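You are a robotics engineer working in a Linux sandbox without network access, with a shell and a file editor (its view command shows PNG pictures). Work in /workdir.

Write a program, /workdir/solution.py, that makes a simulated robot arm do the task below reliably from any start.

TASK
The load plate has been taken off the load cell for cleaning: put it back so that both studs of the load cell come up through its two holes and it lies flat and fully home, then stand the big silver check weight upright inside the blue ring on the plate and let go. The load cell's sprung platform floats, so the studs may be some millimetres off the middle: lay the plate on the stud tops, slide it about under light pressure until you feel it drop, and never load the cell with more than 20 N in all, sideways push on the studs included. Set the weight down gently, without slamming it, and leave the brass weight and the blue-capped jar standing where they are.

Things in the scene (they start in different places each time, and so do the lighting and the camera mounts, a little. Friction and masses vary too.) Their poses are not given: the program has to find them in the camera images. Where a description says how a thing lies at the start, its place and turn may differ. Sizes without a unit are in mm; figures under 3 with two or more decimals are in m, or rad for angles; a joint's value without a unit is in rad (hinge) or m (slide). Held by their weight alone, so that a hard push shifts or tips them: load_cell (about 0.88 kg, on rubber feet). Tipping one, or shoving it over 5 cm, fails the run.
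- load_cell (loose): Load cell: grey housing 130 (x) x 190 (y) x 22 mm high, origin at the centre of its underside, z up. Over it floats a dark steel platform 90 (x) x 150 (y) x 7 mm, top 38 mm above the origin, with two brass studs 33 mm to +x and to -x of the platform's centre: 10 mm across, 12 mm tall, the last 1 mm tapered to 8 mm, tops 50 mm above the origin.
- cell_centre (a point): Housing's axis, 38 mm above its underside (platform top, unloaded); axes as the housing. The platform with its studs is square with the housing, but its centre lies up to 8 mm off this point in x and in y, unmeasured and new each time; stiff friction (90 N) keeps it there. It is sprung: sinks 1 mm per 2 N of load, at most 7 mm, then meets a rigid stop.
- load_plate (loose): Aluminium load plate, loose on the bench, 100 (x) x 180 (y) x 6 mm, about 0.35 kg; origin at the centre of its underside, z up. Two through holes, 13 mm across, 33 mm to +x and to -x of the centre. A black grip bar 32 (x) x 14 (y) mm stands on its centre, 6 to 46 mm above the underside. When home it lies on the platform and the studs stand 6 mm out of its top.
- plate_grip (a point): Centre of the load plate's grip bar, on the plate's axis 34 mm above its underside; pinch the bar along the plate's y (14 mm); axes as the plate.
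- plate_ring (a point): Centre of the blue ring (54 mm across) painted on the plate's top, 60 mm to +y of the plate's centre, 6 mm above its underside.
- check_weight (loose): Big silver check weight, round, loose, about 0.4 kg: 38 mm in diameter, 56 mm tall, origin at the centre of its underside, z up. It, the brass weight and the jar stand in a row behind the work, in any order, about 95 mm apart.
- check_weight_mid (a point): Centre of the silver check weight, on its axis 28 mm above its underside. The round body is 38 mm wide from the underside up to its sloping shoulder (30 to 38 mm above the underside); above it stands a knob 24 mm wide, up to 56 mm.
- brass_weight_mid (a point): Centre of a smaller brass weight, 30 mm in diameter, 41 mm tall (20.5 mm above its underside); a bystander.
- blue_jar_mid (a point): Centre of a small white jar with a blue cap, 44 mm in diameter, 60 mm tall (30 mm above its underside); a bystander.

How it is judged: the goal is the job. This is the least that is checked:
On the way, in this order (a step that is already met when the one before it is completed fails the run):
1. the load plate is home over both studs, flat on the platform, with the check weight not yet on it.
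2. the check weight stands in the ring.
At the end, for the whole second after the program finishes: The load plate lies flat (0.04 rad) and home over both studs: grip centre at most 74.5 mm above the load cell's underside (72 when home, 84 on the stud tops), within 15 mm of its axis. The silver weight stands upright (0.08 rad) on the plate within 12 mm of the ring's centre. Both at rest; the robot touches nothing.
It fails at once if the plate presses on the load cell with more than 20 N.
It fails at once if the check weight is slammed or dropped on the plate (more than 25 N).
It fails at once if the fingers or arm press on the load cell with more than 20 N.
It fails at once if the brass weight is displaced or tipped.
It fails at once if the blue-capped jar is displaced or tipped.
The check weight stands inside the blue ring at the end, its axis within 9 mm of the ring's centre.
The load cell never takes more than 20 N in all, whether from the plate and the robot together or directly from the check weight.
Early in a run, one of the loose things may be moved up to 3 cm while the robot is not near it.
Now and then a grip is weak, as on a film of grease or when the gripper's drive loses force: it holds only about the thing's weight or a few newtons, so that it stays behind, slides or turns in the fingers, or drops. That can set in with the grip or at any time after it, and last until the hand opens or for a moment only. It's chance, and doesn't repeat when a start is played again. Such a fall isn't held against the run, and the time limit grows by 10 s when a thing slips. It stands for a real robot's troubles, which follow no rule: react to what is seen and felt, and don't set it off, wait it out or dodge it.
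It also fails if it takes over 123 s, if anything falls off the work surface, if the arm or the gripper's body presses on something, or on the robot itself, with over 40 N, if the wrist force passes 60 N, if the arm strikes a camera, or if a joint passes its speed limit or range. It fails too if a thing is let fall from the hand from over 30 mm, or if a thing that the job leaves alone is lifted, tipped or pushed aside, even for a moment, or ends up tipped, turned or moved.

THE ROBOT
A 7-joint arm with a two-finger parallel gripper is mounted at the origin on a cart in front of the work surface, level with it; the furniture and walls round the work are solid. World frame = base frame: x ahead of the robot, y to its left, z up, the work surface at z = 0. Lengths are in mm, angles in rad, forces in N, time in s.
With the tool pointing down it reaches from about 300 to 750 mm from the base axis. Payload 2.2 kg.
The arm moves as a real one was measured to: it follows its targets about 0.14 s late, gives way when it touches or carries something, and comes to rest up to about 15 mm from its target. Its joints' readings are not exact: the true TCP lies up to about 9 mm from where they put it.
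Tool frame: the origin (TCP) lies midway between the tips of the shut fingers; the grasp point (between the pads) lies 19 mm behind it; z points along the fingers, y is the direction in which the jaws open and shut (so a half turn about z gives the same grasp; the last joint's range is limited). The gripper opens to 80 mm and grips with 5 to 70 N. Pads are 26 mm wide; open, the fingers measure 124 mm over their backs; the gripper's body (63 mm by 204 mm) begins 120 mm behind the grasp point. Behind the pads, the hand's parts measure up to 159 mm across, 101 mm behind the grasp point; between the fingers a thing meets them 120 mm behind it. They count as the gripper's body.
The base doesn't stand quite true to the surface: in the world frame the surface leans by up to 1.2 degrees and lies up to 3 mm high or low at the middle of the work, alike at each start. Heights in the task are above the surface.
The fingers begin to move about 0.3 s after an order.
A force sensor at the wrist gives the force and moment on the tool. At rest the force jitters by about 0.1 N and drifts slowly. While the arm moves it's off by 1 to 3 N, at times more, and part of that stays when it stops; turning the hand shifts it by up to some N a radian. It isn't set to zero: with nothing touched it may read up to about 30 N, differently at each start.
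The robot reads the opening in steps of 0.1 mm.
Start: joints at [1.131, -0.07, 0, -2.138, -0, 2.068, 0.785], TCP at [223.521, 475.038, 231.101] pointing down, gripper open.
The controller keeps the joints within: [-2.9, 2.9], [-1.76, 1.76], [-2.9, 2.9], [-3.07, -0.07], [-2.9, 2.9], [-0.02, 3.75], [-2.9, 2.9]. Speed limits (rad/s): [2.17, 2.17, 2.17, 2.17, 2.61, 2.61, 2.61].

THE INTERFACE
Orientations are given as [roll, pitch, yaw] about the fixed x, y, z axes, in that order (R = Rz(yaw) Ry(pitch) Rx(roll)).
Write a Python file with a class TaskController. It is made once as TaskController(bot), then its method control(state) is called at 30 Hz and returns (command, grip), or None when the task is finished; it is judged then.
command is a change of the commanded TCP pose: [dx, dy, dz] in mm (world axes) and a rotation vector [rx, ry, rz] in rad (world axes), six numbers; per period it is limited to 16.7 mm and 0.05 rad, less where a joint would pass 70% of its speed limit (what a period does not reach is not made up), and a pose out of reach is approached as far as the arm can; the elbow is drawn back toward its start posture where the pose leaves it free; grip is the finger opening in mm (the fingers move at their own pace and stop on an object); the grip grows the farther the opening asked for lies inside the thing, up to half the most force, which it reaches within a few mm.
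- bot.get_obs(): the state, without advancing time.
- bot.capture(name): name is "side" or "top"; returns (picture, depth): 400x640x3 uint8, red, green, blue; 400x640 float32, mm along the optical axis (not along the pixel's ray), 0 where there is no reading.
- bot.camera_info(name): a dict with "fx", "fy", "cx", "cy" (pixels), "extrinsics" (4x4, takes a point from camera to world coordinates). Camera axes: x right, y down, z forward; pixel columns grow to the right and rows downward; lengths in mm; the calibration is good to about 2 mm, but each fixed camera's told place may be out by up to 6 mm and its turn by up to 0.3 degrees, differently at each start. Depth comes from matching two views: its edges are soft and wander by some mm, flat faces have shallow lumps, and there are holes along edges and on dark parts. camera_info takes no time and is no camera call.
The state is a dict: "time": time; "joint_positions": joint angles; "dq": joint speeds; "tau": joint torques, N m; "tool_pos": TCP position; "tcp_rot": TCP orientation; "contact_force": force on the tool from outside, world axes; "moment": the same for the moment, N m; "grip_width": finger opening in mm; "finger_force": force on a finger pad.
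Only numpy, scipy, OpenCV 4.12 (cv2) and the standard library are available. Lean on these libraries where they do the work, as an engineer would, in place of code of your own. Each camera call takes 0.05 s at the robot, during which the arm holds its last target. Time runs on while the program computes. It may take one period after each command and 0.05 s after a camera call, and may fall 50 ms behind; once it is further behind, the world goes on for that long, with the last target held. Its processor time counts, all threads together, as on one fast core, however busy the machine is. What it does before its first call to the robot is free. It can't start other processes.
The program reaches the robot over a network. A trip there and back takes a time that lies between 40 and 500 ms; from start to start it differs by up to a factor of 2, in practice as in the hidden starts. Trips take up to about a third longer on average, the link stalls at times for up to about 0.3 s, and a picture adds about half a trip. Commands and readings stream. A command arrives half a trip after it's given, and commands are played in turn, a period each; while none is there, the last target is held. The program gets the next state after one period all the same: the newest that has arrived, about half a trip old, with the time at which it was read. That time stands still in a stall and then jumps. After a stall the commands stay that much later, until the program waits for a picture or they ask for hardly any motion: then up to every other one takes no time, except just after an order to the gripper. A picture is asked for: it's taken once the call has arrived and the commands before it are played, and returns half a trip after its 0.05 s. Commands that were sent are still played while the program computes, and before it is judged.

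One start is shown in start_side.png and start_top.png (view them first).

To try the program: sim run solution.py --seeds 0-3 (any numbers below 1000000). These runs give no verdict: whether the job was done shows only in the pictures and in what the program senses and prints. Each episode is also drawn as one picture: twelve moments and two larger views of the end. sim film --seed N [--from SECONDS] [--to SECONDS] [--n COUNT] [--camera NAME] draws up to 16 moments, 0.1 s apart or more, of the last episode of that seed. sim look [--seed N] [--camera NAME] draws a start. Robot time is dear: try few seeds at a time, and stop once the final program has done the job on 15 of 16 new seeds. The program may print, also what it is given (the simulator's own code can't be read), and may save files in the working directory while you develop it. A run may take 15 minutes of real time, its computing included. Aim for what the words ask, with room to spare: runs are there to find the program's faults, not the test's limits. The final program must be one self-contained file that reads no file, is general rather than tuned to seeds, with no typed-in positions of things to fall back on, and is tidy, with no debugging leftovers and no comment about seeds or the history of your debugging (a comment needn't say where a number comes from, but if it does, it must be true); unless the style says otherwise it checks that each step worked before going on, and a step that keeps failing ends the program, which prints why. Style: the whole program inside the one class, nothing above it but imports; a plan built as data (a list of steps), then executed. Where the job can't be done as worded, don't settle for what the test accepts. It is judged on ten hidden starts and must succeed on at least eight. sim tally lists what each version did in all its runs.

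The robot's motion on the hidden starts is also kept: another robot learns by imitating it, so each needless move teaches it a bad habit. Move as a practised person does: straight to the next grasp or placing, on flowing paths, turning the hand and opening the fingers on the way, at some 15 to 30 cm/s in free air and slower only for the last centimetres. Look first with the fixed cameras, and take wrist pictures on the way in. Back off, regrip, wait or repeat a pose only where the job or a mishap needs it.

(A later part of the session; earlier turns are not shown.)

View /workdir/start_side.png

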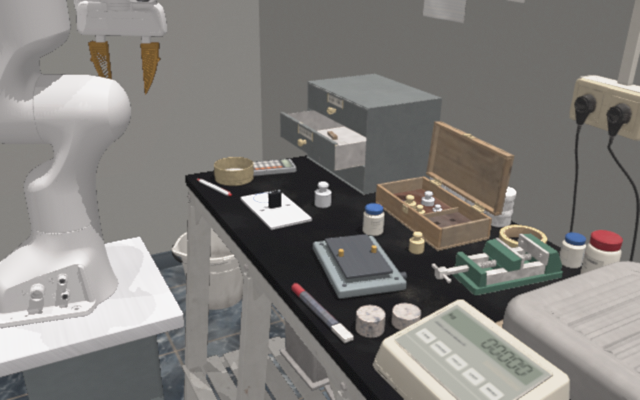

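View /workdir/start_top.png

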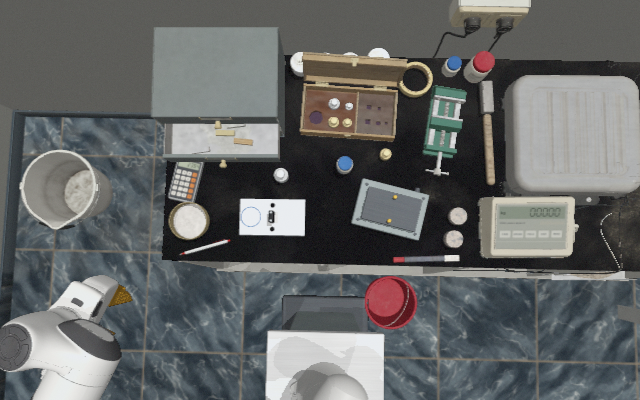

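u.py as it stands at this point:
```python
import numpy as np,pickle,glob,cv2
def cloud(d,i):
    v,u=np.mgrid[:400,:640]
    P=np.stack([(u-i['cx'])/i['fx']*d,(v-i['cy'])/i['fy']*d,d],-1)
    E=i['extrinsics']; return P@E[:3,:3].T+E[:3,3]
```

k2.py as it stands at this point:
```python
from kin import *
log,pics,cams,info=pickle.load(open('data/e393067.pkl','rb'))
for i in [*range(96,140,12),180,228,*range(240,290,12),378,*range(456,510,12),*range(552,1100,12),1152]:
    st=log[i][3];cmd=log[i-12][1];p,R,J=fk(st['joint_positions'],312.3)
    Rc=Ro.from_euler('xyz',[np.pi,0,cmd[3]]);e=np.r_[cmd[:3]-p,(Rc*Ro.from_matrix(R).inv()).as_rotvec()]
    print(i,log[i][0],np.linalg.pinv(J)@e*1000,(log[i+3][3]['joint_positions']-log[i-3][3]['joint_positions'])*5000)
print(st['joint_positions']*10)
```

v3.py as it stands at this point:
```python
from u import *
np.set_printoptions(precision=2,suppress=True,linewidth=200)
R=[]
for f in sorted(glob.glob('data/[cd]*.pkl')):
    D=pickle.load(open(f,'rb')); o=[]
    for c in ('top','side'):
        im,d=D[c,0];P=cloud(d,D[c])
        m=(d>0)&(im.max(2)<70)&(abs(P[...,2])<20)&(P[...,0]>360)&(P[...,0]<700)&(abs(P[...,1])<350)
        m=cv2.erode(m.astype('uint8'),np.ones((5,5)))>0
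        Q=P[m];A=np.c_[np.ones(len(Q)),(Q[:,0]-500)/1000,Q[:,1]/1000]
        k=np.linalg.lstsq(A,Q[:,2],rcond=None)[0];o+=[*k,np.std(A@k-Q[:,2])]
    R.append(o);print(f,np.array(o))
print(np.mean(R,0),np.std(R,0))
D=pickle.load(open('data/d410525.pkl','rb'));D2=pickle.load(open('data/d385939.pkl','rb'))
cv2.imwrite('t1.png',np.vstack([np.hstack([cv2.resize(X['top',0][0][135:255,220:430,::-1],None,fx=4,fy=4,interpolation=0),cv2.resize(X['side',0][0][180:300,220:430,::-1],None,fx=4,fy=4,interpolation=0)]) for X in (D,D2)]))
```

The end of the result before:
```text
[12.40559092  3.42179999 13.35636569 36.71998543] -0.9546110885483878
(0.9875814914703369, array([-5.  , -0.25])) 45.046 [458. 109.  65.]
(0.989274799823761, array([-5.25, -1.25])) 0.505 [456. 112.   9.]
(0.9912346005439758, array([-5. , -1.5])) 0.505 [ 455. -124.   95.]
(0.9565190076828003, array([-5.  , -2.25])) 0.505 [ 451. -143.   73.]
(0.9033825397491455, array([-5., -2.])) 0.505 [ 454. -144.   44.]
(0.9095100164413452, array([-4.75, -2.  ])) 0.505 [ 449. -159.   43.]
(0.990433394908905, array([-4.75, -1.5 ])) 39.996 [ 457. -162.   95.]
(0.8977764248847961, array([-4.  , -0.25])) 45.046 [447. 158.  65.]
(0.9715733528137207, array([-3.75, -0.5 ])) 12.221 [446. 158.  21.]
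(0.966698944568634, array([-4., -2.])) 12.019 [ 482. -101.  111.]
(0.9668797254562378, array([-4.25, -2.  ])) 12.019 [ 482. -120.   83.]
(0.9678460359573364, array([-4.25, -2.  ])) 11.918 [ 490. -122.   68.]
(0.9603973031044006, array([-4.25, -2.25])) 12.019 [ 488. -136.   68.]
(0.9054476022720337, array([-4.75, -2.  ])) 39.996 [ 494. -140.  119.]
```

```bash
cd /workdir; cat > solution.py <<'E'
from collections import deque

import cv2
import numpy as np
from scipy import ndimage, optimize
from scipy.spatial.transform import Rotation


class TaskController:
    """Puts the load plate back on the load cell and stands the check weight in its ring.

    Places are in the bench frame: the world frame with the bench top as z = 0. A hand pose
    is [x, y, z, roll, pitch, yaw] of the fingertips, with roll = pitch = 0 pointing down.
    Steps are generators that yield once a period and return None, or the reason they failed.
    """

    DT = 1 / 30
    UP = np.array([0.0, 0.0, 1.0])
    WORK = np.array([500.0, 0.0, 0.0])      # middle of the arm's reach
    ASIDE = np.array([260.0, 350.0, 200.0])  # hand out of both cameras' way
    TRIES = 4

    PLATE = (100, 180, 6)
    PLATE_N, WEIGHT_N = 3.4, 3.9
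    STUD_X, STUD_TOP, PLATFORM = 33, 50, 38
    RING_Y = 60
    PRESS_N = 4.5                           # load on the cell while the plate slides

    # Arm model: link table (a, d, alpha), stiffness (N/m, N m/rad) and joint friction (N m).
    LINKS = ((0, 333, 0), (0, 0, -90), (0, 316, 90), (82.5, 0, 90),
             (-82.5, 384, -90), (0, 0, 90), (88, 0, 90))
    FLANGE, TOOL = 107, 312.3
    K_FLANGE = np.diag([750.0, 750, 750, 15, 15, 15])
    K_JOINT = np.diag([40.0, 30, 50, 25, 35, 25, 10])
    FRICTION = np.array([1.0, 1.4, 1.0, 1.45, 0.6, 0.33, 0.33])

    def __init__(self, bot):
        self.bot = bot
        self.state = bot.get_obs()
        self.cams = {}
        self.slope = np.zeros(2)                    # lean of the bench in the world frame
        self.offset = np.zeros(3)                   # true fingertips minus the arm's reading
        self.offset_cov = np.diag([36.0, 36.0, 9.0])
        self.ref = self.hand()
        self.sent = self.to_world(self.ref)
        self.aims = deque([self.sent] * 22, maxlen=22)
        self.forces = deque([self.state["contact_force"]], maxlen=10)
        self.trim, self.trim_axes = np.zeros(6), np.ones(6)
        self.last_trim, self.lead, self.sense = np.zeros(6), np.zeros(6), np.zeros(7)
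        self.grip, self.load, self.zero = 80.0, 0.0, np.zeros(3)
        self.cell = self.plate = self.weight = self.hold = self.clutter = None
        self.weight_is_fresh = False

        # (step, action, step to go on from if it fails)
        self.plan = [
            ("survey", self.survey, "survey"),
            ("grasp plate", self.grasp_plate, "grasp plate"),
            ("carry plate", self.carry_plate, "grasp plate"),
            ("lay plate on studs", self.lay_plate, "carry plate"),
            ("slide plate home", self.slide_plate, "carry plate"),
            ("release plate", self.release_plate, "grasp plate"),
            ("grasp weight", self.grasp_weight, "grasp weight"),
            ("carry weight", self.carry_weight, "grasp weight"),
            ("set weight down", self.set_weight, "carry weight"),
            ("check result", self.check_result, "grasp weight"),
        ]
        self.script = self.execute()

    def control(self, state):
        self.state = state
        self.forces.append(state["contact_force"])
        try:
            next(self.script)
        except StopIteration:
            return None
        return self.servo(), self.grip

    def execute(self):
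        names = [step[0] for step in self.plan]
        failures = dict.fromkeys(names, 0)
        index = 0
        while index < len(self.plan):
            name, action, fallback = self.plan[index]
            trouble = yield from action()
            if trouble is None:
                index += 1
                continue
            failures[name] += 1
            print(f"{self.state['time']:.1f} s, {name}: {trouble}")
            if failures[name] >= self.TRIES:
                print(f"Giving up: '{name}' failed {self.TRIES} times.")
                return
            index = names.index(fallback)
        print(f"Done after {self.state['time']:.1f} s.")

    # ------------------------------------------------------------------ steps

    def survey(self):
        """Find everything from above and bring the side camera into the same frame."""
        top, side = self.look("top"), self.look("side")
        self.cell, self.plate, self.weight = self.find_cell(top), self.find_plate(top), self.find_weight(top)
        for name in ("cell", "plate", "weight"):
            if getattr(self, name) is None:
                return f"the {name} is not seen"
        self.slope = np.mean([cam["slope"] for cam in self.cams.values()], axis=0)
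        self.ref = self.hand()
        self.clutter = self.find_clutter(top)
        self.register(side)
        yield

    def grasp_plate(self):
        yield from self.let_go()
        yield from self.travel(self.above(self.plate_grasp(), 50), 52)
        side = yield from self.look_still()
        self.see_fingers(side)
        pos, rot, quality = self.track_plate(side, *self.plate, axis=2)
        if quality < 0.5:
            self.plate = self.find_plate((yield from self.look_from_aside())) or self.plate
            return "the plate is not where it was"
        self.plate = pos, rot
        trouble = yield from self.close_on(self.plate_grasp(), 50, (9, 18), 70 if pos[2] < 3 else 20)
        if trouble:
            return trouble
        self.take_hold(*self.plate)
        self.hold[0][1] = 0
        self.load = self.PLATE_N

    def carry_plate(self):
        """Bring the plate to a little above and behind the studs, where both are in view."""
        if not self.holding(9):
            return "the plate is no longer in the fingers"
        goal = self.hand_for(self.cell[0] + 22 * self.sight() + 98 * self.UP, self.seated_rot())
        trouble = yield from self.follow(self.plate_route(goal), lambda: self.watch_grip(9))
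        if trouble:
            self.plate = self.dropped_plate()
        return trouble

    def lay_plate(self):
        """Line the holes up with the studs by sight and lower the plate until it touches."""
        side = yield from self.look_still()
        if not self.holding(9):
            self.plate = self.dropped_plate()
            return "the plate has slipped out"
        self.cell = self.track_cell(side) or self.cell
        pos, rot, quality = self.track_plate(side, *self.held(), axis=1)
        if quality < 0.4:
            return "the plate is not seen in the hand"
        jaw = self.rot(self.hand())[:, 1]
        beside = (pos - self.hand()[:3]) @ jaw
        if abs(beside) > 10:
            # The pads centre the bar, so a plate seen beside them has really slid down.
            ray = pos - side["cam"]["t"]
            pos = pos - ray * beside / (ray @ jaw)
        self.take_hold(pos, rot)
        self.zero = self.force(10, raw=True)
        goal = self.hand_for(self.cell[0] + self.STUD_TOP * self.UP, self.seated_rot())
        trouble = yield from self.lower(goal, 24, 9)
        if trouble and not self.holding(9):
            self.plate = self.dropped_plate()
        return trouble

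    def slide_plate(self):
        """Slide the plate on the stud tops under light pressure until it drops home."""
        for _ in range(3):
            side = self.look("side")
            if self.see_plate_home(side):
                return None
            if not self.holding(9):
                break
            pos, rot = self.held()
            level = self.STUD_TOP - max(self.force()[2], 0) / 2
            if pos[2] > self.STUD_TOP - 8 or _:
                pos, rot, quality = self.track_plate(side, np.r_[pos[:2], level], rot, axis=1)
                if quality > 0.4:
                    self.take_hold(pos, rot)
            goal = self.hand_for(self.cell[0] + self.STUD_TOP * self.UP, self.seated_rot())
            if (yield from self.search(goal)):
                yield from self.press_home()
        if self.see_plate_home(self.look("side")):
            return None
        self.plate = self.held()
        return "the plate does not drop over the studs"

    def release_plate(self):
        yield from self.open_to(40)
        if self.state["grip_width"] < 25:
            return "the fingers do not open"

    def grasp_weight(self):
        yield from self.let_go()
        grasp, opening = self.weight_grasp()
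        if not self.weight_is_fresh:
            yield from self.travel(self.above(grasp, 85), opening)
            seen = self.track_weight((yield from self.look_still()))
            if seen is None:
                seen = self.find_weight((yield from self.look_from_aside()))
            if seen is None:
                return "the weight is not seen standing"
            self.weight = seen
            grasp, opening = self.weight_grasp()
        self.weight_is_fresh = False
        trouble = yield from self.close_on(grasp, 70, (32, 42), 80 if self.weight[2] < 3 else 20, opening)
        if trouble:
            return trouble
        self.take_hold(self.weight, self.rot(self.hand()))
        self.hold[0][1] = 0
        self.load = self.WEIGHT_N

    def carry_weight(self):
        if not self.holding(18):
            return "the weight is no longer in the fingers"
        goal = self.hand_for(self.ring() + 16 * self.UP, self.rot(self.ref * [0, 0, 0, 0, 0, 1]))
        trouble = yield from self.follow(self.weight_route(goal), lambda: self.watch_grip(18))
        return trouble

    def set_weight(self):
        goal = self.hand_for(self.ring(), self.rot(self.ref * [0, 0, 0, 0, 0, 1]))
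        trouble = yield from self.lower(goal, 15, 18, tare=True)
        if trouble:
            return trouble
        self.weight = self.held()[0]
        yield from self.open_to(56)

    def check_result(self):
        yield from self.follow(self.route([(self.above(self.ref, 75), 150)]))
        side = yield from self.look_still()
        return None

    # ------------------------------------------------------------------ moves

    def route(self, legs):
        """Poses, one a period, along overlapping straight legs given as (pose, mm/s)."""
        steps, start, here = np.zeros((900, 6)), 0, self.ref
        for pose, speed in legs:
            move = pose - here
            seconds = max(np.linalg.norm(move[:3]) / speed, np.abs(move[3:]).max() / 1.1)
            if seconds < 0.004:
                continue
            ramp = np.hanning(int(np.clip(6 + 2 * np.linalg.norm(move[:3]) ** 0.5, 8, 20)))
            profile = np.convolve(np.ones(int(np.ceil(seconds / self.DT))), ramp)
            steps[start:start + len(profile)] += np.outer(profile / profile.sum(), move)
            start, here = start + len(profile) - int(0.65 * len(ramp)), pose
        moving = np.flatnonzero(steps.any(axis=1))
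        return self.ref + np.cumsum(steps[:moving[-1] + 1 if len(moving) else 1], axis=0)

    def follow(self, poses, watch=None):
        for pose in poses:
            self.ref = pose.copy()
            yield
            trouble = watch and watch()
            if trouble:
                return trouble
        return None

    def wait(self, seconds, until=None):
        for _ in range(round(seconds / self.DT)):
            if until and until():
                return
            yield

    def legs_to(self, goal):
        """Legs that take the empty hand over everything low to a pose above its next grasp."""
        span = np.linalg.norm(goal[:2] - self.ref[:2])
        if span < 45 and abs(goal[5] - self.ref[5]) < 0.6 and self.ref[2] > goal[2] - 15:
            return [(goal, 150)]
        rise = self.ref.copy()
        rise[2] = max(self.ref[2], goal[2], 108 if span > 45 else 0)
        if self.ref[2] > 160:
            return [(goal, 280)]
        over = goal.copy()
        over[2] = max(goal[2], rise[2] - 15)
        return [(rise, 200), (over, 250), (goal, 150)]

    def travel(self, goal, opening):
        self.grip = opening
        yield from self.follow(self.route(self.legs_to(goal)))

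    def look_still(self):
        yield from self.wait(0.2)
        return self.look("side")

    def look_from_aside(self):
        yield from self.travel(np.r_[self.ASIDE, 0, 0, np.clip(self.ref[5], -0.5, 3)], self.grip)
        return self.look("top")

    def close_on(self, grasp, height, widths, speed, opening=None):
        """Come down on a grasp pose and pinch; the top camera is read while the fingers close."""
        self.grip = opening or self.grip
        poses = self.route(self.legs_to(self.above(grasp, height)) + [(grasp, speed)])
        self.zero = self.force(10, raw=True)
        blocked = lambda: "the fingers met something" if self.force()[2] > 8 else None
        trouble = yield from self.follow(poses, blocked)
        yield from self.wait(1.2, lambda: blocked() or np.linalg.norm(self.hand()[:3] - grasp[:3]) < 5)
        if trouble or blocked():
            yield from self.follow(self.route([(self.above(grasp, height), 150)]))
            return trouble or "the fingers met something"
        self.grip = 0.0
        self.trim_axes[:] = 0
        yield from self.wait(0.1)
        if self.load == 0 and widths[0] < 14:
            self.refresh(self.look("top"))
        yield from self.wait(2.0, lambda: self.state["grip_width"] < widths[1] and self.state["finger_force"] > 15
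                             or self.state["grip_width"] < widths[0])
        self.trim_axes[:] = 1
        if not widths[0] < self.state["grip_width"] < widths[1]:
            return f"the fingers closed to {self.state['grip_width']:.1f} mm"
        return None

    def open_to(self, width):
        before = self.state["grip_width"]
        self.grip, self.hold = width, None
        self.trim_axes[:] = 0
        yield from self.wait(0.1)
        if before < 18:
            self.weight_is_fresh = self.refresh(self.look("top"))
        yield from self.wait(1.5, lambda: self.state["grip_width"] > min(before + 12, width - 2))
        self.load = 0.0
        self.trim_axes[:] = 1

    def let_go(self):
        """Open a hand that has lost or missed its load."""
        if self.grip == 0:
            self.grip, self.hold, self.load = 52.0, None, 0.0
            yield from self.wait(1.5, lambda: self.state["grip_width"] > 45)

    def lower(self, goal, beyond, width, tare=False):
        """Glide to just above goal, then sink slowly until the load touches down."""
        near = goal + np.r_[9 * self.UP, 0, 0, 0]
        poses = self.route([(near, 45), (goal - np.r_[beyond * self.UP, 0, 0, 0], 13)])
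        if tare:
            yield from self.wait(0.2)
            self.zero = self.force(4, raw=True)
        outcome = yield from self.follow(poses, lambda: self.watch_grip(width) or (self.force()[2] > 2 and "touch"))
        if outcome != "touch":
            return outcome or "nothing is felt under the load"
        self.trim_axes[2:5] = 0
        return None

    def comply(self, limit):
        """One period of pressing lightly down while giving way to sideways push beyond limit."""
        force = self.force()
        lack = self.PRESS_N - force[2]
        self.ref[2] -= np.clip(2.5 * (lack - np.clip(lack, -1.5, 0.5)), -15, 12) * self.DT
        push = np.linalg.norm(force[:2])
        if push > limit:
            self.ref[:2] += force[:2] * (1 - limit / push) * 2.0 * self.DT
        return push > limit

    def search(self, goal):
        """Slide to goal and on in a widening spiral. True once the plate is felt to drop."""
        angle = np.linspace(0, 6 * np.pi, 300)
        spiral = goal[:2] + angle[:, None] * 2.8 / (2 * np.pi) * np.c_[np.cos(angle), np.sin(angle)]
        track = np.vstack([self.ref[:2], spiral])
        length = np.r_[0, np.cumsum(np.linalg.norm(np.diff(track, axis=0), axis=1))]
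        done, given = 0.0, np.zeros(2)
        for _ in range(round(16 / self.DT)):
            before = self.ref[:2].copy()
            snagged = self.comply(4)
            given = 0.98 * given + self.ref[:2] - before
            if not snagged and self.force()[2] > 1.5:
                done += (12 if length[1] - done > 4 else 6) * self.DT
            self.ref[:2] = given + [np.interp(done, length, track[:, k]) for k in (0, 1)]
            self.ref[3:] += np.clip(goal[3:] - self.ref[3:], -0.003, 0.003)
            yield
            if self.held()[0][2] < self.STUD_TOP - 3 - max(self.force()[2], 0) / 2:
                return True
            if done > length[-1] or not self.holding(9):
                break
        return False

    def press_home(self):
        """Follow the plate down the studs until the platform bears it."""
        self.trim_axes[:] = 0
        for _ in range(round(4 / self.DT)):
            self.comply(1.5)
            yield
            if self.force()[2] > 3 and self.held()[0][2] < self.PLATFORM + 2:
                break
        self.trim_axes[[0, 1, 5]] = 1

    # ------------------------------------------------------------------ hand and load

    @staticmethod
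    def rot(pose):
        return Rotation.from_euler("xyz", pose[3:]).as_matrix()

    @staticmethod
    def turn(vector):
        return cv2.Rodrigues(np.asarray(vector, float))[0]

    def above(self, pose, height):
        return pose + np.r_[height * self.rot(pose)[:, 2], 0, 0, 0]

    def hand(self):
        pos, (roll, pitch, yaw) = self.state["tool_pos"], self.state["tcp_rot"]
        pos = pos + self.offset - self.UP * (self.slope @ (pos - self.WORK)[:2])
        return np.r_[pos, roll % (2 * np.pi) - np.pi, pitch, yaw]

    def take_hold(self, pos, rot):
        hand = self.hand()
        self.hold = (pos - hand[:3]) @ self.rot(hand), self.rot(hand).T @ rot

    def held(self, pose=None):
        pose = self.hand() if pose is None else pose
        return pose[:3] + self.rot(pose) @ self.hold[0], self.rot(pose) @ self.hold[1]

    def hand_for(self, pos, rot):
        """The hand pose that puts the held thing at pos, rot."""
        rot = rot @ self.hold[1].T
        angles = Rotation.from_matrix(rot).as_euler("xyz")
        angles[2] += 2 * np.pi * round((self.ref[5] - angles[2]) / (2 * np.pi))
        return np.r_[pos - rot @ self.hold[0], angles]

    def force(self, count=3, raw=False):
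        return np.mean(list(self.forces)[-count:], axis=0) - (0 if raw else self.zero)

    def holding(self, width):
        return self.hold is not None and self.state["grip_width"] > width

    def watch_grip(self, width):
        return None if self.holding(width) else "the load has slipped out"

    def dropped_plate(self):
        pos, rot = self.held()
        return pos * [1, 1, 0], self.turn(self.UP * np.arctan2(rot[1, 0], rot[0, 0]))

    def seated_rot(self):
        """Of the plate's two ways of fitting the cell, the one nearer to how it is held."""
        flip = self.held()[1][:, 0] @ self.cell[1][:, 0] < 0
        return self.cell[1] @ self.turn(self.UP * np.pi * flip)

    def ring(self):
        return self.plate[0] + self.plate[1] @ [0, self.RING_Y, self.PLATE[2]]

    def sight(self):
        """Level direction from the side camera to the load cell."""
        ray = (self.cell[0] - self.cams["side"]["t"]) * [1, 1, 0]
        return ray / np.linalg.norm(ray)

    # ------------------------------------------------------------------ clearances

    def obstacles(self, *things):
        """Top points of the clutter and of the named loose things."""
        def box(pos, rot, x, y, z):
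            grid = np.meshgrid(np.linspace(-x, x, 2 + x // 5), np.linspace(-y, y, 2 + y // 5), [z])
            return pos + np.stack(grid, axis=-1).reshape(-1, 3) @ rot.T

        parts = [self.clutter]
        if "cell" in things:
            parts += [box(*self.cell, 70, 100, 22), box(*self.cell, 45, 75, 38), box(*self.cell, 38, 5, 50)]
        if "plate" in things:
            parts += [box(*self.plate, 50, 90, 6), box(*self.plate, 16, 7, 46)]
        if "weight" in things:
            parts += [box(self.weight, np.eye(3), 17, 17, 56)]
        return np.vstack(parts)

    def hand_clearance(self, pose, opening, points):
        x, y, up = ((points - pose[:3]) @ self.rot(pose)).T
        back = opening / 2 + np.clip(3 + 0.47 * up, 3, 40)
        fingers = np.c_[abs(x) - np.where(up > 110, 18, 13), abs(y) - back, -up]
        body = np.c_[abs(x) - 32, abs(y) - 104, 139 - up]
        return min(np.linalg.norm(part.clip(0), axis=1).min() for part in (fingers, body))

    def wrist_angle(self, pos, yaw):
        return np.arctan2(pos[1], pos[0]) - yaw + np.pi / 4

    def plate_grasp(self):
        """Pinch across the bar, turning the wrist least and leaning away from tall things."""
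        pos, rot = self.plate
        cell_yaw = np.arctan2(self.cell[1][1, 0], self.cell[1][0, 0])
        points = self.obstacles("cell", "weight")
        options = []
        for half_turns in range(-2, 3):
            yaw = np.arctan2(rot[1, 0], rot[0, 0]) + half_turns * np.pi
            end = cell_yaw + np.pi * round((yaw - cell_yaw) / np.pi)
            if max(abs(self.wrist_angle(pos, yaw)), abs(self.wrist_angle(self.cell[0], end))) < 2.65:
                options.append((abs(yaw - self.ref[5]), yaw, half_turns))
        _, yaw, half_turns = min(options)
        options = []
        for lean in (0, 0.1, -0.1, 0.2, -0.2, 0.3, -0.3):
            for tips in (17, 23):
                hand = rot @ self.turn(self.UP * np.pi * half_turns) @ self.turn([0, lean, 0])
                angles = Rotation.from_matrix(hand).as_euler("xyz")
                angles[2] += 2 * np.pi * round((yaw - angles[2]) / (2 * np.pi))
                pose = np.r_[pos + rot[:, 2] * (tips + 15) - 15 * hand[:, 2], angles]
                room = min(self.hand_clearance(pose, 52, points), 14)
                options.append((room - 12 * abs(lean) - 0.2 * tips, pose))
        return max(options, key=lambda option: option[0])[1]

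    def weight_grasp(self):
        """The hand pose and opening that leave most room round the weight's neighbours."""
        points = self.obstacles("cell", "plate")
        points = points[np.linalg.norm(points[:, :2] - self.weight[:2], axis=1) < 130]
        points = np.vstack([points, [0, 0, 0]])
        options = []
        for yaw in self.ref[5] + np.radians(np.arange(-170, 171, 10)):
            if max(abs(self.wrist_angle(p, yaw)) for p in (self.weight, self.ring())) > 2.6:
                continue
            for opening, tips in ((62, 10), (54, 10), (54, 16), (48, 16)):
                pose = np.r_[self.weight + tips * self.UP, 0, 0, yaw]
                room = min(self.hand_clearance(pose, opening, points), (opening - 38) / 2 + 3)
                options.append((room - 0.1 * tips - 1.5 * abs(yaw - self.ref[5]), pose, opening))
        return max(options, key=lambda option: option[0])[1:]

    def plate_route(self, goal):
        """The shortest carry that keeps the plate clear, drawing it out first if it is overhung."""
        points = self.obstacles("weight", "cell")
        pos = self.held()[0]
        points = points[np.linalg.norm(points[:, :2] - (pos + goal[:3])[:2] / 2, axis=1) < 350]
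        tall = points[:, 2] > 90
        starts = [(0, 0)] + [(d, a) for d in (35, 70, 105) for a in np.radians([180, 210, 150, 240, 270])]
        best = (-1, None)
        for distance, angle in starts:
            legs, rise = [], self.ref.copy()
            if distance:
                rise += [distance * np.cos(angle), distance * np.sin(angle), 40, 0, 0, 0]
                legs = [(self.ref + np.r_[12 * self.UP, 0, 0, 0], 100), (rise.copy(), 200)]
            rise[2] += max(85 - self.held(rise)[0][2], 0)
            poses = self.route(legs + [(rise, 200), (goal, 250)])
            room = np.inf
            for pose in poses[::3]:
                at, rot = self.held(pose)
                if np.linalg.norm(at[:2] - pos[:2]) < 4 and at[2] < 45:
                    continue
                x, y, z = ((points - at) @ rot).T
                gaps = np.c_[abs(x) - 50, abs(y) - 90, np.where(tall, 70 - at[2], -z)]
                room = min(room, np.linalg.norm(gaps.clip(0), axis=1).min())
            if room > 16:
                return poses
            best = max(best, (room - distance / 50, poses), key=lambda option: option[0])
        return best[1] if best[1] is not None else poses

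    def weight_route(self, goal):
        """Lift, cross and come down, no higher than what stands in the way requires."""
        points = self.obstacles("cell", "plate")
        start, line = self.ref[:2], goal[:2] - self.ref[:2]
        share = np.clip((points[:, :2] - start) @ line / max(line @ line, 1), 0, 1)
        aside = np.linalg.norm(points[:, :2] - start - share[:, None] * line, axis=1)
        height = np.max(points[(aside < 50) & (points[:, 2] < 100), 2], initial=44) + 24
        rise, over = self.ref.copy(), goal.copy()
        rise[2] = over[2] = max(height - self.hold[0][2], goal[2])
        return self.route([(rise, 180), (over, 220), (goal, 120)])

    # ------------------------------------------------------------------ servo

    def to_world(self, pose):
        pos = pose[:3] - self.offset
        return pos + self.UP * (self.slope @ (pos - self.WORK)[:2]), self.rot(pose)

    @staticmethod
    def twist(start, end):
        return np.r_[end[0] - start[0], Rotation.from_matrix(end[1] @ start[1].T).as_rotvec()]

    def jacobians(self):
        """Jacobians (m, rad) at the flange and at the fingertips."""
        rot, pos, axes, origins = np.eye(3), np.zeros(3), [], []
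        for (a, d, alpha), angle in zip(self.LINKS, self.state["joint_positions"]):
            pos = pos + a * rot[:, 0]
            rot = rot @ self.turn([np.radians(alpha), 0, 0]) @ self.turn([0, 0, angle])
            pos = pos + d * rot[:, 2]
            axes.append(rot[:, 2])
            origins.append(pos)
        return [np.vstack([np.cross(axes, pos + reach * rot[:, 2] - origins).T / 1000, np.transpose(axes)])
                for reach in (self.FLANGE, self.TOOL)]

    def servo(self):
        """The command for self.ref: led by what friction and the load take, and slowly trimmed."""
        aim, now = self.to_world(self.ref), self.to_world(self.hand())
        step = self.twist(self.aims[-1], aim)
        self.aims.append(aim)

        # The arm runs late, so its error is taken from the nearest of the recent aims.
        places = np.array([pos for pos, _ in self.aims])
        spread = np.r_[np.linalg.norm(places - now[0], axis=1)]
        turned = np.array([np.linalg.norm(rot - now[1]) for _, rot in self.aims])
        error = self.twist(now, self.aims[np.argmin((spread + 140 * turned) * self.mask())])
        speed = np.linalg.norm(self.twist(self.aims[0], aim) * [1, 1, 1, 200, 200, 200]) / 0.7
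        slack, most = np.repeat([0.25, 0.002], 3), np.repeat([14, 0.03], 3)
        change = (error - error.clip(-slack, slack)) * self.trim_axes * 1.1 * self.DT / (1 + (speed / 50) ** 2)
        change = (self.trim + change).clip(-most, most) - self.trim
        self.trim += change

        flange, tool = self.jacobians()
        metres = np.repeat([1e-3, 1], 3)
        self.sense = np.clip(self.sense + np.linalg.pinv(tool) @ ((step + change) * metres) / 0.001, -1, 1)
        torque = self.FRICTION * self.sense + tool[2] * self.load
        lead = tool @ np.linalg.solve(flange.T @ self.K_FLANGE @ flange + self.K_JOINT, torque) / metres
        self.lead += 0.35 * (lead - self.lead)

        extra = self.trim + self.lead
        command = self.twist(self.sent, (aim[0] + extra[:3], self.turn(extra[3:]) @ aim[1]))
        command /= max(1, np.linalg.norm(command[:3]) / 16, np.linalg.norm(command[3:]) / 0.048)
        self.sent = self.sent[0] + command[:3], self.turn(command[3:]) @ self.sent[1]
        return command

    def mask(self):
        return 1

    # ------------------------------------------------------------------ cameras

    def look(self, name):
        rgb, depth = self.bot.capture(name)
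        self.state = self.bot.get_obs()
        if name not in self.cams:
            self.cams[name] = self.levelled_camera(self.bot.camera_info(name), rgb, depth)
        rgb = rgb.astype(np.float32)
        points = self.cloud(self.cams[name], depth)
        reach = np.hypot(points[..., 0], points[..., 1])
        return {"cam": self.cams[name], "rgb": rgb, "points": points, "z": np.nan_to_num(points[..., 2]),
                "grey": cv2.transform(rgb, np.full((1, 3), 1 / 3)),
                "yellow": cv2.transform(rgb, np.array([[0.5, 0.5, -1]])),
                "near": (reach > 300) & (reach < 760)}

    @staticmethod
    def cloud(cam, depth):
        v, u = np.indices(depth.shape, dtype=np.float32)
        depth = np.where(depth > 0, depth, np.float32("nan"))
        return cv2.transform(cv2.merge([u * depth, v * depth, depth]), np.c_[cam["R"] @ np.linalg.inv(cam["K"]), cam["t"]])

    def levelled_camera(self, info, rgb, depth):
        """The camera's pose in the bench frame, from a plane fitted to the bare dark bench."""
        pose = np.asarray(info["extrinsics"])
        cam = {"K": np.array([[info["fx"], 0, info["cx"]], [0, info["fy"], info["cy"]], [0, 0, 1]]),
               "R": pose[:3, :3], "t": pose[:3, 3]}
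        points = self.cloud(cam, depth) - self.WORK
        bare = (rgb.max(axis=2) < 85) & (abs(points) < [200, 380, 22]).all(axis=2)
        plane = self.fit_plane(points[cv2.erode(bare.astype(np.uint8), np.ones((5, 5))) > 0])
        level = self.turn([-plane[1], plane[0], 0])
        cam.update(R=level @ cam["R"], slope=plane[:2],
                   t=level @ (cam["t"] - self.WORK - plane[2] * self.UP) + self.WORK)
        return cam

    @staticmethod
    def fit_plane(points):
        return np.linalg.lstsq(np.c_[points[:, :2], np.ones(len(points))], points[:, 2], rcond=None)[0]

    @staticmethod
    def project(cam, points):
        pixels = (np.asarray(points) - cam["t"]) @ (cam["R"] @ cam["K"].T)
        return pixels[..., :2] / pixels[..., 2:]

    @staticmethod
    def lift(cam, pixel, z):
        ray = cam["R"] @ np.linalg.solve(cam["K"], [*pixel, 1])
        return cam["t"] + ray * (z - cam["t"][2]) / ray[2]

    @staticmethod
    def sample(image, pixels):
        pixels = np.float32(pixels).reshape(-1, pixels.shape[-2], 2)
        return cv2.remap(image, pixels, None, cv2.INTER_LINEAR, borderMode=cv2.BORDER_REPLICATE)

    @staticmethod
    def blobs(mask, least, most, opening=1):
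        """Masks and centres of the connected regions with least to most pixels."""
        mask = cv2.morphologyEx(mask.astype(np.uint8), cv2.MORPH_OPEN, np.ones((opening, opening)))
        count, labels, stats, centres = cv2.connectedComponentsWithStats(mask, connectivity=4)
        return [(labels == i, centres[i]) for i in range(1, count) if least <= stats[i, cv2.CC_STAT_AREA] <= most]

    @staticmethod
    def spot(image, pixel, radius):
        """Sub-pixel centre of the bright spot near pixel."""
        grid = np.stack(np.meshgrid(*[np.arange(-radius, radius + 1)] * 2), axis=-1)
        for _ in range(3):
            patch = cv2.getRectSubPix(image, grid.shape[:2], tuple(map(float, pixel)))
            patch = patch - np.median(patch)
            weight = np.clip(patch - 0.25 * patch.max(), 0, 0.4 * patch.max()) + 1e-6
            pixel = pixel + np.tensordot(weight, grid, 2) / weight.sum()
        return pixel

    def match_shape(self, view, image, hulls, anchor, window, reach):
        """Pixel shift and score of the best match of convex 3-D parts, drawn in a window
        (left, up, right, down) round anchor, to the image."""
        corner = np.round(self.project(view["cam"], anchor)) - window[:2]
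        size = np.add(window[:2], window[2:])
        drawing = np.zeros(size[::-1] * 4, np.uint8)
        for hull in hulls:
            pixels = (self.project(view["cam"], hull) - corner + 0.5) * 4 - 0.5
            cv2.fillConvexPoly(drawing, cv2.convexHull(np.int32(pixels * 16)), 255, shift=4)
        patch = cv2.getRectSubPix(image, tuple(map(int, size + 2 * reach)), tuple(corner + (size - 1) / 2))
        scores = cv2.matchTemplate(cv2.resize(patch, None, fx=4, fy=4),
                                   cv2.GaussianBlur(np.float32(drawing), (0, 0), 2), cv2.TM_CCOEFF_NORMED)
        _, score, _, place = cv2.minMaxLoc(scores)
        return np.array(place) / 4 - reach, score

    def register(self, side):
        """Adjust the side camera so that it sees studs and plate where the top camera does."""
        cam = side["cam"]
        studs = self.see_studs(side)
        if studs is None:
            return
        points, pixels, weights = list(self.studs()), list(studs), [4, 4]
        pos, rot, quality = self.track_plate(side, *self.plate, axis=2)
        if quality > 0.5 and np.linalg.norm(pos - self.plate[0]) < 25:
            for end in ([0, -60, 3], [0, 60, 3]):
                points.append(self.plate[0] + self.plate[1] @ end)
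                pixels.append(self.project(cam, pos + rot @ end))
                weights.append(2)

        def moved(x):
            return dict(cam, t=cam["t"] + 5 * x[:3], R=self.turn(0.004 * x[3:]) @ cam["R"])

        def misfit(x):
            return np.r_[((self.project(moved(x), points) - pixels) * np.c_[weights]).ravel(), x]

        cam.update(moved(optimize.least_squares(misfit, np.zeros(6), method="lm").x))

    def refresh(self, top):
        """Follow the cell and the weight if they have been moved. True if the weight is seen."""
        self.cell = self.find_cell(top) or self.cell
        weight = self.find_weight(top)
        if weight is None or np.linalg.norm(weight - self.weight) > 50:
            return False
        self.weight = weight
        return True

    def see_fingers(self, side, bar=None):
        """Kalman update of where the fingertips really are: from their outline in the side
        picture and, if the pose of the pinched plate is given, from their being centred on it."""
        hand, cam = self.hand(), side["cam"]
        half = self.state["grip_width"] / 2
        fingers = [hand[:3] + np.array([[x, sign * (half + y), up] for up, thick in ((0, 3), (70, 36))
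                                        for x in (-12.7, 12.7) for y in (0, thick)]) @ self.rot(hand).T
                   for sign in (-1, 1)]
        orange = np.clip((side["rgb"][..., 0] - side["rgb"][..., 2]) / 55, 0, 1)
        shift, score = self.match_shape(side, orange, fingers, hand[:3], (25, 22, 25, 14), 11)
        rows, misses, noise = [], [], []
        if score > 0.75:
            rows += list((self.project(cam, hand[:3] + np.eye(3)) - self.project(cam, hand[:3])).T)
            misses += list(shift)
            noise += [0.15, 0.15]
        if bar is not None:
            rows.append(bar[1][:, 1])
            misses.append((bar[0] - hand[:3]) @ bar[1][:, 1])
            noise.append(1.0)
        if rows:
            rows, cov = np.array(rows), self.offset_cov + np.diag([6.0, 6.0, 2.0])
            gain = cov @ rows.T @ np.linalg.inv(rows @ cov @ rows.T + np.diag(noise))
            self.offset, self.offset_cov = self.offset + gain @ misses, cov - gain @ rows @ cov
            self.ref[:3] += gain @ misses

    # ------------------------------------------------------------------ load cell

    def studs(self, z=44):
        return self.cell[0] + np.array([[-self.STUD_X, 0, z], [self.STUD_X, 0, z]]) @ self.cell[1].T

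    def cell_from(self, a, b):
        if abs(np.linalg.norm(b - a) - 2 * self.STUD_X) > 4:
            return None
        return (a + b) / 2 * [1, 1, 0], self.turn(self.UP * np.arctan2(b[1] - a[1], b[0] - a[0]))

    def find_cell(self, top):
        """Place and turn of the pair of brass studs on a platform of the right height."""
        for platform, _ in self.blobs((abs(top["z"] - 44) < 16) & top["near"], 1000, 4000, 5):
            studs = sorted((self.lift(top["cam"], self.spot(top["yellow"], centre, 4), 46)
                            for _, centre in self.blobs(platform & (top["yellow"] > 40), 4, 30)), key=lambda p: p[0])
            if len(studs) == 2 and self.cell_from(*studs):
                return self.cell_from(*studs)
        return None

    def see_studs(self, side):
        """Pixels of both studs, looked for round where they were."""
        brass = cv2.morphologyEx(side["yellow"], cv2.MORPH_TOPHAT, np.ones((11, 11)))
        brass = cv2.blur(cv2.morphologyEx(brass, cv2.MORPH_OPEN, np.ones((3, 3))), (5, 5))
        expected = self.project(side["cam"], self.studs())
        shifts = np.stack(np.meshgrid(np.arange(-24, 25), np.arange(-12, 13)), axis=-1).reshape(-1, 1, 2)
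        scores = self.sample(brass, expected + shifts).min(axis=1)
        if scores.max() < 12:
            return None
        return [self.spot(side["yellow"], pixel, 6) for pixel in expected + shifts[scores.argmax()]]

    def track_cell(self, side):
        pixels = self.see_studs(side)
        cell = pixels and self.cell_from(*(self.lift(side["cam"], pixel, 44) for pixel in pixels))
        if cell and np.linalg.norm(cell[0] - self.cell[0]) < 4:
            return cell[0], self.cell[1]
        return cell

    # ------------------------------------------------------------------ plate

    def outline(self, cam, pos, rot):
        """Points on the plate's silhouette and their outward directions, in the plate's frame."""
        eye, points, outward = (cam["t"] - pos) @ rot, [], []
        for axis in (0, 1):
            half = self.PLATE[1 - axis] / 2 - 8
            for sign in (-1, 1):
                edge = np.zeros((int(half / 2), 3))
                edge[:, axis] = sign * self.PLATE[axis] / 2
                edge[:, 1 - axis] = np.linspace(-half, half, len(edge))
                edge[:, 2] = 0 if sign * eye[axis] > self.PLATE[axis] / 2 else self.PLATE[2]
                points.append(edge)
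                outward.append(np.tile(sign * np.eye(3)[axis], (len(edge), 1)))
        return np.vstack(points), np.vstack(outward)

    def fit_plate(self, view, pos, rot, axes):
        """Fit the outline to the picture's edges by sliding the plate in its plane and turning
        it about the given axes. Returns the pose and the share of the outline that agrees."""
        cam, quality = view["cam"], 0.0
        for reach in (3, 2):
            points, outward = self.outline(cam, pos, rot)
            pixels = self.project(cam, pos + points @ rot.T)
            along = self.project(cam, pos + (points + np.cross(self.UP, outward)) @ rot.T) - pixels
            normal = along[:, ::-1] * [-1, 1] / np.linalg.norm(along, axis=1, keepdims=True)
            steps = np.arange(-reach - 1, reach + 1.01, 0.25)
            profile = self.sample(view["grey"], pixels[:, None] + steps[:, None] * normal[:, None])
            fall, steps = profile[:, :-8] - profile[:, 8:], steps[4:-4]
            weight = (fall - 0.6 * fall.max(axis=1, keepdims=True)).clip(0)
            weight *= abs(steps - steps[fall.argmax(axis=1), None]) < 1.3
            edges = pixels + normal * (weight @ steps / (weight.sum(axis=1) + 1e-9))[:, None]
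            clear = fall.max(axis=1) > 20
            if clear.sum() < 20:
                return pos, rot, 0.0

            def moved(x):
                return pos + rot[:, :2] @ x[:2], rot @ self.turn(np.eye(3)[:, axes] @ x[2:] / 100)

            def misfit(x):
                at, turned = moved(x)
                return ((self.project(cam, at + points @ turned.T) - edges) * normal).sum(axis=1)[clear]

            fit = optimize.least_squares(misfit, np.zeros(2 + len(axes)), loss="cauchy",
                                         f_scale=reach / 5, max_nfev=8)
            pos, rot = moved(fit.x)
            quality = (abs(fit.fun) < 0.8).sum() / len(points)
        return pos, rot, quality

    def scan_plate(self, view, pos, rot, span, turns):
        """Coarse search over shifts and turns for an outline brighter inside than outside."""
        cam, best = view["cam"], (-np.inf, pos, rot)
        grid = np.stack(np.meshgrid(*[np.arange(-span, span + 1, 4)] * 2), axis=-1).reshape(-1, 2) @ rot[:, :2].T
        shifts = (self.project(cam, pos + grid) - self.project(cam, pos))[:, None]
        points, outward = (part[::2] for part in self.outline(cam, pos, rot))
        for vector in turns:
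            turned = rot @ self.turn(vector)
            inner, outer = (self.sample(view["grey"], self.project(cam, pos + (points + d * outward) @ turned.T) + shifts)
                            for d in (-5, 5))
            scores = np.clip((inner - outer) / (inner + outer + 1), -0.1, 0.2).mean(axis=1)
            if scores.max() > best[0]:
                best = scores.max(), pos + grid[scores.argmax()], turned
        return best[1:]

    def track_plate(self, view, pos, rot, axis):
        """Find the plate again; it may have turned about its z axis (2) or about the pinch (1)."""
        turns = np.outer([0, 0.07, -0.07, 0.14, -0.14, 0.21, -0.21, 0.28, -0.28, 0.35, -0.35], np.eye(3)[axis])
        found = self.fit_plate(view, *self.scan_plate(view, pos, rot, 40, turns), sorted({axis, 2}))
        if axis == 1 and abs(found[1][:, 0] @ rot[:, 2]) < 0.04:
            return self.fit_plate(view, found[0] + self.UP * (pos - found[0])[2], rot, [2])
        return found

    def find_plate(self, top):
        """The plate's pose, +y toward the ring: a raised dark bar with the right outline round it."""
        cam, grey = top["cam"], top["grey"]
        filled = cv2.morphologyEx(grey, cv2.MORPH_CLOSE, np.ones((11, 11)))
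        dark = (filled - grey > 60) & (filled > 110) & top["near"] & (top["z"] > 18) & (top["z"] < 115)
        valid = top["near"] & (grey > 110) & (cv2.dilate(np.uint8(dark), np.ones((9, 9))) == 0)
        best = (None, None, 0.55)
        for bar, centre in self.blobs(cv2.dilate(np.uint8(dark), np.ones((3, 3))), 40, 400):
            disc = cv2.circle(np.zeros(grey.shape, np.uint8), tuple(map(int, centre)), 17, 1, -1)
            face = top["points"][valid & (disc > 0)]
            if len(face) < 300:
                continue
            z = np.median(face[:, 2])
            pos, rot = self.lift(cam, centre, z + 25) - 31 * self.UP, np.eye(3)
            if z < 12:
                pos[2] = 0
            else:
                plane = self.fit_plane(face)
                rot = self.turn([np.arctan(plane[1]), -np.arctan(plane[0]), 0])
            found = self.scan_plate(top, pos, rot, 8, np.outer(np.arange(0, np.pi, 0.08), self.UP))
            best = max(best, self.fit_plate(top, *found, [2]), key=lambda fit: fit[2])
        pos, rot, _ = best
        if pos is None:
            return None
        angle = np.linspace(0, 2 * np.pi, 40)
        ring = np.c_[27 * np.cos(angle), self.RING_Y + 27 * np.sin(angle), np.full(40, 6)]
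        ends = [rot, rot @ self.turn(self.UP * np.pi)]
        return pos, min(ends, key=lambda end: np.median(self.sample(top["yellow"], self.project(cam, pos + ring @ end.T))))

    def see_plate_home(self, side):
        """True if the plate lies centred on the platform with brass showing above it."""
        rot = self.seated_rot()
        pos, rot, quality = self.fit_plate(side, self.cell[0] + (self.PLATFORM - 2) * self.UP, rot, [2])
        stud = self.project(side["cam"], self.studs(self.STUD_TOP - 5))
        brass = self.sample(cv2.dilate(side["yellow"], np.ones((3, 3))), stud)[0]
        self.dbg = (pos - self.cell[0], quality, brass)
        if quality < 0.4 or np.linalg.norm((pos - self.cell[0])[:2]) > 7 or brass.min() < 25:
            return False
        self.plate = np.r_[(pos + self.cell[0])[:2] / 2, pos[2]], rot
        self.see_fingers(side, self.plate)
        return True

    # ------------------------------------------------------------------ weight and clutter

    def find_weight(self, top):
        """The foot of the free-standing silver cylinder of the right height."""
        base = cv2.morphologyEx(cv2.medianBlur(top["z"], 5), cv2.MORPH_OPEN, np.ones((23, 23)))
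        for blob, centre in self.blobs((top["z"] - base > 26) & top["near"] & (base < 50), 60, 260, 3):
            colour = np.median(top["rgb"][blob], axis=0)
            floor = np.median(base[blob])
            floor = 0 if floor < 12 else floor
            if np.ptp(colour) > 25 or colour.mean() < 110 or not 46 < np.percentile(top["z"][blob], 95) - floor < 66:
                continue
            if floor:
                return self.lift(top["cam"], centre, floor + 35) - 35 * self.UP
            disc = cv2.circle(np.zeros(blob.shape, np.uint8), tuple(map(int, centre + 0.5)), 12, 1, -1)
            for shape, middle in self.blobs((disc > 0) & (top["grey"] > 95), 135, 215, 3):
                return self.lift(top["cam"], middle, 17) - 17 * self.UP
        return None

    def track_weight(self, side):
        angle = np.linspace(0, 2 * np.pi, 16)
        parts = [self.weight + [[r * np.cos(a), r * np.sin(a), z] for r, z in rings for a in angle]
                 for rings in (((19, 0), (19, 30), (11, 38)), ((11, 38), (12, 52), (8, 56)))]
        silver = np.clip((side["rgb"].min(axis=2) - 50) / 70, 0, 1)
        shift, score = self.match_shape(side, silver, parts, self.weight, (14, 31, 14, 9), 18)
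        self.dbg = shift, score
        if score < 0.7:
            return None
        return self.lift(side["cam"], self.project(side["cam"], self.weight) + shift, self.weight[2])

    def find_clutter(self, top):
        """Points on whatever else stands on the bench, raised to the local top: depth edges are soft."""
        z = cv2.medianBlur(top["z"], 3)
        points = np.dstack([top["points"][..., :2], cv2.dilate(z, np.ones((5, 5)))])[z > 16]
        points = points[(abs(points - self.WORK) < [260, 450, 260]).all(axis=1) & (points[:, 0] > 340)]
        loose = (abs((points - self.cell[0]) @ self.cell[1])[:, :2] < [76, 106]).all(axis=1) & (points[:, 2] < 52)
        for pos in (self.plate[0], self.weight):
            loose |= (np.linalg.norm((points - pos)[:, :2], axis=1) < 28) & (points[:, 2] < 70)
        points = points[~loose]
        return points[np.unique(np.int32(points[:, :2] / 5) @ [1000, 1], return_index=True)[1]]
E
cat > off.py <<'E'
from u import *
import time,sys
from solution import TaskController as T
np.set_printoptions(precision=1,suppress=True,linewidth=200)
st=pickle.load(open('data/e393067.pkl','rb'))[0][0][3]
class Bot:
    def __init__(s,D):s.D=D
    def get_obs(s):return st
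    def capture(s,c):return s.D[c,0]
    def camera_info(s,c):return s.D[c]
for f in sorted(glob.glob('data/[cd]*.pkl')):
    c=T(Bot(pickle.load(open(f,'rb'))));t=time.process_time()
    try:next(c.survey())
    except StopIteration as e:print(f,'FAIL',e);continue
    t1=time.process_time();side=c.look('side');cell=c.track_cell(side);p=c.track_plate(side,*c.plate,axis=2);t2=time.process_time()
    w=c.track_weight(side);d=c.dbg
    g=c.plate_grasp();room=c.hand_clearance(g,52,c.obstacles('cell','weight'));t3=time.process_time()
    c.ref=g.copy();c.state=dict(st,tool_pos=g[:3],tcp_rot=g[3:]+[np.pi,0,0]);c.take_hold(*c.plate)
    goal=c.hand_for(c.cell[0]+22*c.sight()+98*c.UP,c.seated_rot());r=c.plate_route(goal);t4=time.process_time()
    L=np.linalg.norm(np.diff(r[:,:2],axis=0),axis=1).sum()-np.linalg.norm(r[0,:2]-r[-1,:2])
    c.plate=(c.cell[0]+36*c.UP,c.seated_rot());c.ref=goal;wg,op=c.weight_grasp();t5=time.process_time()
    print(f[5:12],np.diff([t,t1,t2,t3,t4,t5])*1000//1,'cell',cell and (cell[0]-c.cell[0])[:2],'q%.2f'%p[2],'w',None if w is None else (w-c.weight)[:2],'%.2f'%d[1],'g',g[:3],np.degrees(g[4:]),'%.0f'%room,'detour %.0f %.1fs'%(L,len(r)/30),'wg',wg[2],op,np.degrees(wg[5]-goal[5]).round(),'%.0f'%c.hand_clearance(wg,op,c.obstacles('cell','plate')))
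E
OMP_NUM_THREADS=1 python3 off.py
```

```text
c0_871. [325.  44.  34. 110.  12.] cell [0.1 0.1] q0.80 w [-2. -2.] 0.85 g [515.9 136.1  17. ] [  0.  113.4] 14 detour 20 2.8s wg 10.000000000000227 54 -60.0 12
c1_869. [262.  52.  29.   5.  20.] cell [-0.1 -0.2] q0.85 w [-1.1 -0.7] 0.91 g [456.  185.3  17. ] [0.  5.4] 70 detour -0 2.1s wg 10.0 62 0.0 43
c2_867. [282.  50.  30.  94.  22.] cell [ 0. -0.] q0.88 w [-0.9  0.6] 0.70 g [581.3 142.8  17.1] [-5.7 29.1] 14 detour 55 2.7s wg 10.0 54 50.0 13
c3_870. [300.  44.  34.   5.  19.] cell [ 0.1 -0. ] q1.00 w [-2.7 -1.1] 0.96 g [460.3 129.   17. ] [ 0.  -4.5] 99 detour 0 2.3s wg 10.0 62 -20.0 19
c4_912. [249.  50.  35.   5.  22.] cell [-0.1 -0.2] q0.88 w [-3.6 -2.7] 0.96 g [431.8 105.9  17. ] [0.  9.1] 96 detour 0 2.2s wg 16.0 54 30.0 13
c5_909. [373.  48.  31.   7.  18.] cell [ 0.1 -0.2] q0.88 w None 0.66 g [447.2 128.1  17. ] [0.  3.2] 103 detour 0 2.2s wg 10.0 62 30.0 15
d375018 [272.  54.  36.  14.  19.] cell [-0.1 -0.1] q0.86 w [-0.2 -1.3] 0.87 g [498.4 204.   17. ] [ 0. 55.] 18 detour 38 2.8s wg 10.0 62 0.0 15
d375678 [299.  47.  33.   7.  16.] cell [-0.1  0.1] q0.94 w [-1.2 -0.8] 0.93 g [491.  253.4  17. ] [ 0. 10.] 56 detour -0 2.8s wg 10.0 62 -20.0 16
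d377920 [262.  39.  33. 110.  29.] cell [0. 0.] q0.70 w [-2.7 -1.1] 0.92 g [564.9 192.4  17.1] [-5.7 17. ] 14 detour 0 2.5s wg 10.0 62 -20.0 12
d378101 [256.  49.  35.   7.  27.] cell [-0.  -0.1] q0.68 w [-1.6 -0.4] 0.90 g [454.1 108.9  17. ] [ 0.  23.9] 106 detour 0 2.2s wg 10.0 62 0.0 44
d379409 [384.  37.  33.   8.  28.] cell [0.2 0. ] q0.96 w [-2.8 -2.3] 0.85 g [491.3 137.8  17. ] [ 0.  39.4] 55 detour 0 2.2s wg 10.0 62 0.0 30
d380424 [299.  49.  33.   5.  24.] cell [ 0.  -0.1] q0.94 w [-1.5 -0.4] 0.84 g [524.5 152.9  17. ] [ 0.  12.2] 44 detour -0 2.4s wg 10.0 62 -30.0 18
d381596 [239.  45.  36.  12.  21.] cell [0.3 0.2] q0.97 w [-2.8 -1.2] 0.72 g [507.9 152.8  17. ] [ 0.  47.3] 23 detour 34 2.9s wg 10.0 62 0.0 22
d383045 [270.  47.  30.  11.  19.] cell [ 0.2 -0.1] q0.96 w [-2.5 -1.7] 0.87 g [501.  188.8  23. ] [ 0.  89.1] 17 detour 40 3.1s wg 10.0 62 0.0 23
d384192 [257.  47.  34.   7.  19.] cell [-0.2 -0.2] q0.80 w [-0.3  1.6] 0.87 g [470.1 188.   17. ] [ 0.  33.5] 61 detour 0 2.6s wg 10.0 62 0.0 15
d385050 [265.  44.  33.   5.  17.] cell [ 0.1 -0.1] q0.91 w [-0.2  2.1] 0.73 g [411.1 167.5  17. ] [0.  5.8] 133 detour -0 2.4s wg 10.0 62 -70.0 14
d385508 [331.  51.  35.  14.  19.] cell [ 0.1 -0.1] q0.90 w [-1.2 -0.8] 0.87 g [501. 132.  17.] [ 0.  64.7] 35 detour 40 3.0s wg 10.0 62 0.0 18
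d385939 [248.  44.  33.   7.  22.] cell [-0.1  0.3] q0.94 w [-1.2 -0.7] 0.73 g [494.1 233.7  17. ] [ 0.  -9.2] 54 detour 0 2.6s wg 10.0 62 0.0 34
d387369 [264.  41.  29.   4.  16.] cell [0.2 0.1] q0.97 w [-3.3 -3.1] 0.73 g [453.3 128.7  17. ] [ 0.  49.1] 68 detour 0 2.5s wg 10.0 62 90.0 4
d388255 [271.  35.  25.  23.  21.] cell [0.1 0.3] q0.95 w [-1.3 -2. ] 0.89 g [562.3 102.8  17. ] [ 0.  73.5] 21 detour 10 3.0s wg 10.0 62 0.0 25
d392395 [256.  44.  29.   5.  20.] cell [-0.4 -0. ] q0.71 w [-3.6 -2.5] 0.92 g [486.3  73.3  17. ] [ 0.  19.2] 70 detour 0 2.2s wg 10.0 62 0.0 31
d393067 [228.  38.  28.   4.  14.] cell [0.  0.2] q0.97 w [-1.2 -0.8] 0.92 g [443.2 157.5  17. ] [ 0. -7.] 111 detour 0 2.3s wg 10.0 62 -30.0 20
d401363 [293.  43.  31. 104.  26.] cell [ 0.1 -0. ] q0.93 w [-0.3  1.5] 0.89 g [571.6 201.7  17.3] [-11.5  16.3] 13 detour 0 2.2s wg 10.0 62 0.0 39
d402736 [217.  48.  33.   6.  17.] cell [ 0.  -0.2] q0.95 w [-2.5  0.1] 0.94 g [441.1 153.7  17. ] [ 0.  45.3] 76 detour 0 2.5s wg 10.0 62 0.0 27
d403011 [305.  47.  34.   7.  16.] cell [-0.3 -0.5] q0.81 w [-0.9  0.5] 0.86 g [474.8 206.7  17. ] [  0. 132.] 37 detour -0 2.4s wg 10.0 54 -40.0 12
d403832 [280.  46.  32.   6.  15.] cell [-0.2  0.1] q0.94 w [-1.1 -0.7] 0.89 g [476.4 182.9  17. ] [  0.  100.1] 21 detour -0 2.4s wg 9.999999999999773 62 -10.0 17
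d404377 [223.  44.  32.   6.  13.] cell [-0.1 -0.3] q0.90 w [1.5 3.2] 0.79 g [492.2  74.6  17. ] [ 0.  90.4] 37 detour -0 2.6s wg 10.0 54 -10.0 11
d405397 [240.  37.  33.  14.  23.] cell [ 0.  -0.1] q0.83 w [-3.2 -1.8] 0.80 g [532.6 152.4  17. ] [ 0.  -6.6] 29 detour 30 2.6s wg 10.0 62 0.0 22
d406405 [298.  44.  29.   5.  24.] cell [0.2 0.2] q0.90 w [-4.7 -2.9] 0.88 g [488.5 171.5  17. ] [ 0.  61.9] 17 detour 0 2.3s wg 10.0 62 0.0 28
d410525 [269.  47.  34.   6.  23.] cell [0.1 0.2] q0.95 w [0.4 2.6] 0.77 g [478.6  88.4  17. ] [  0.  -30.1] 47 detour 0 2.3s wg 10.0 62 0.0 16
```

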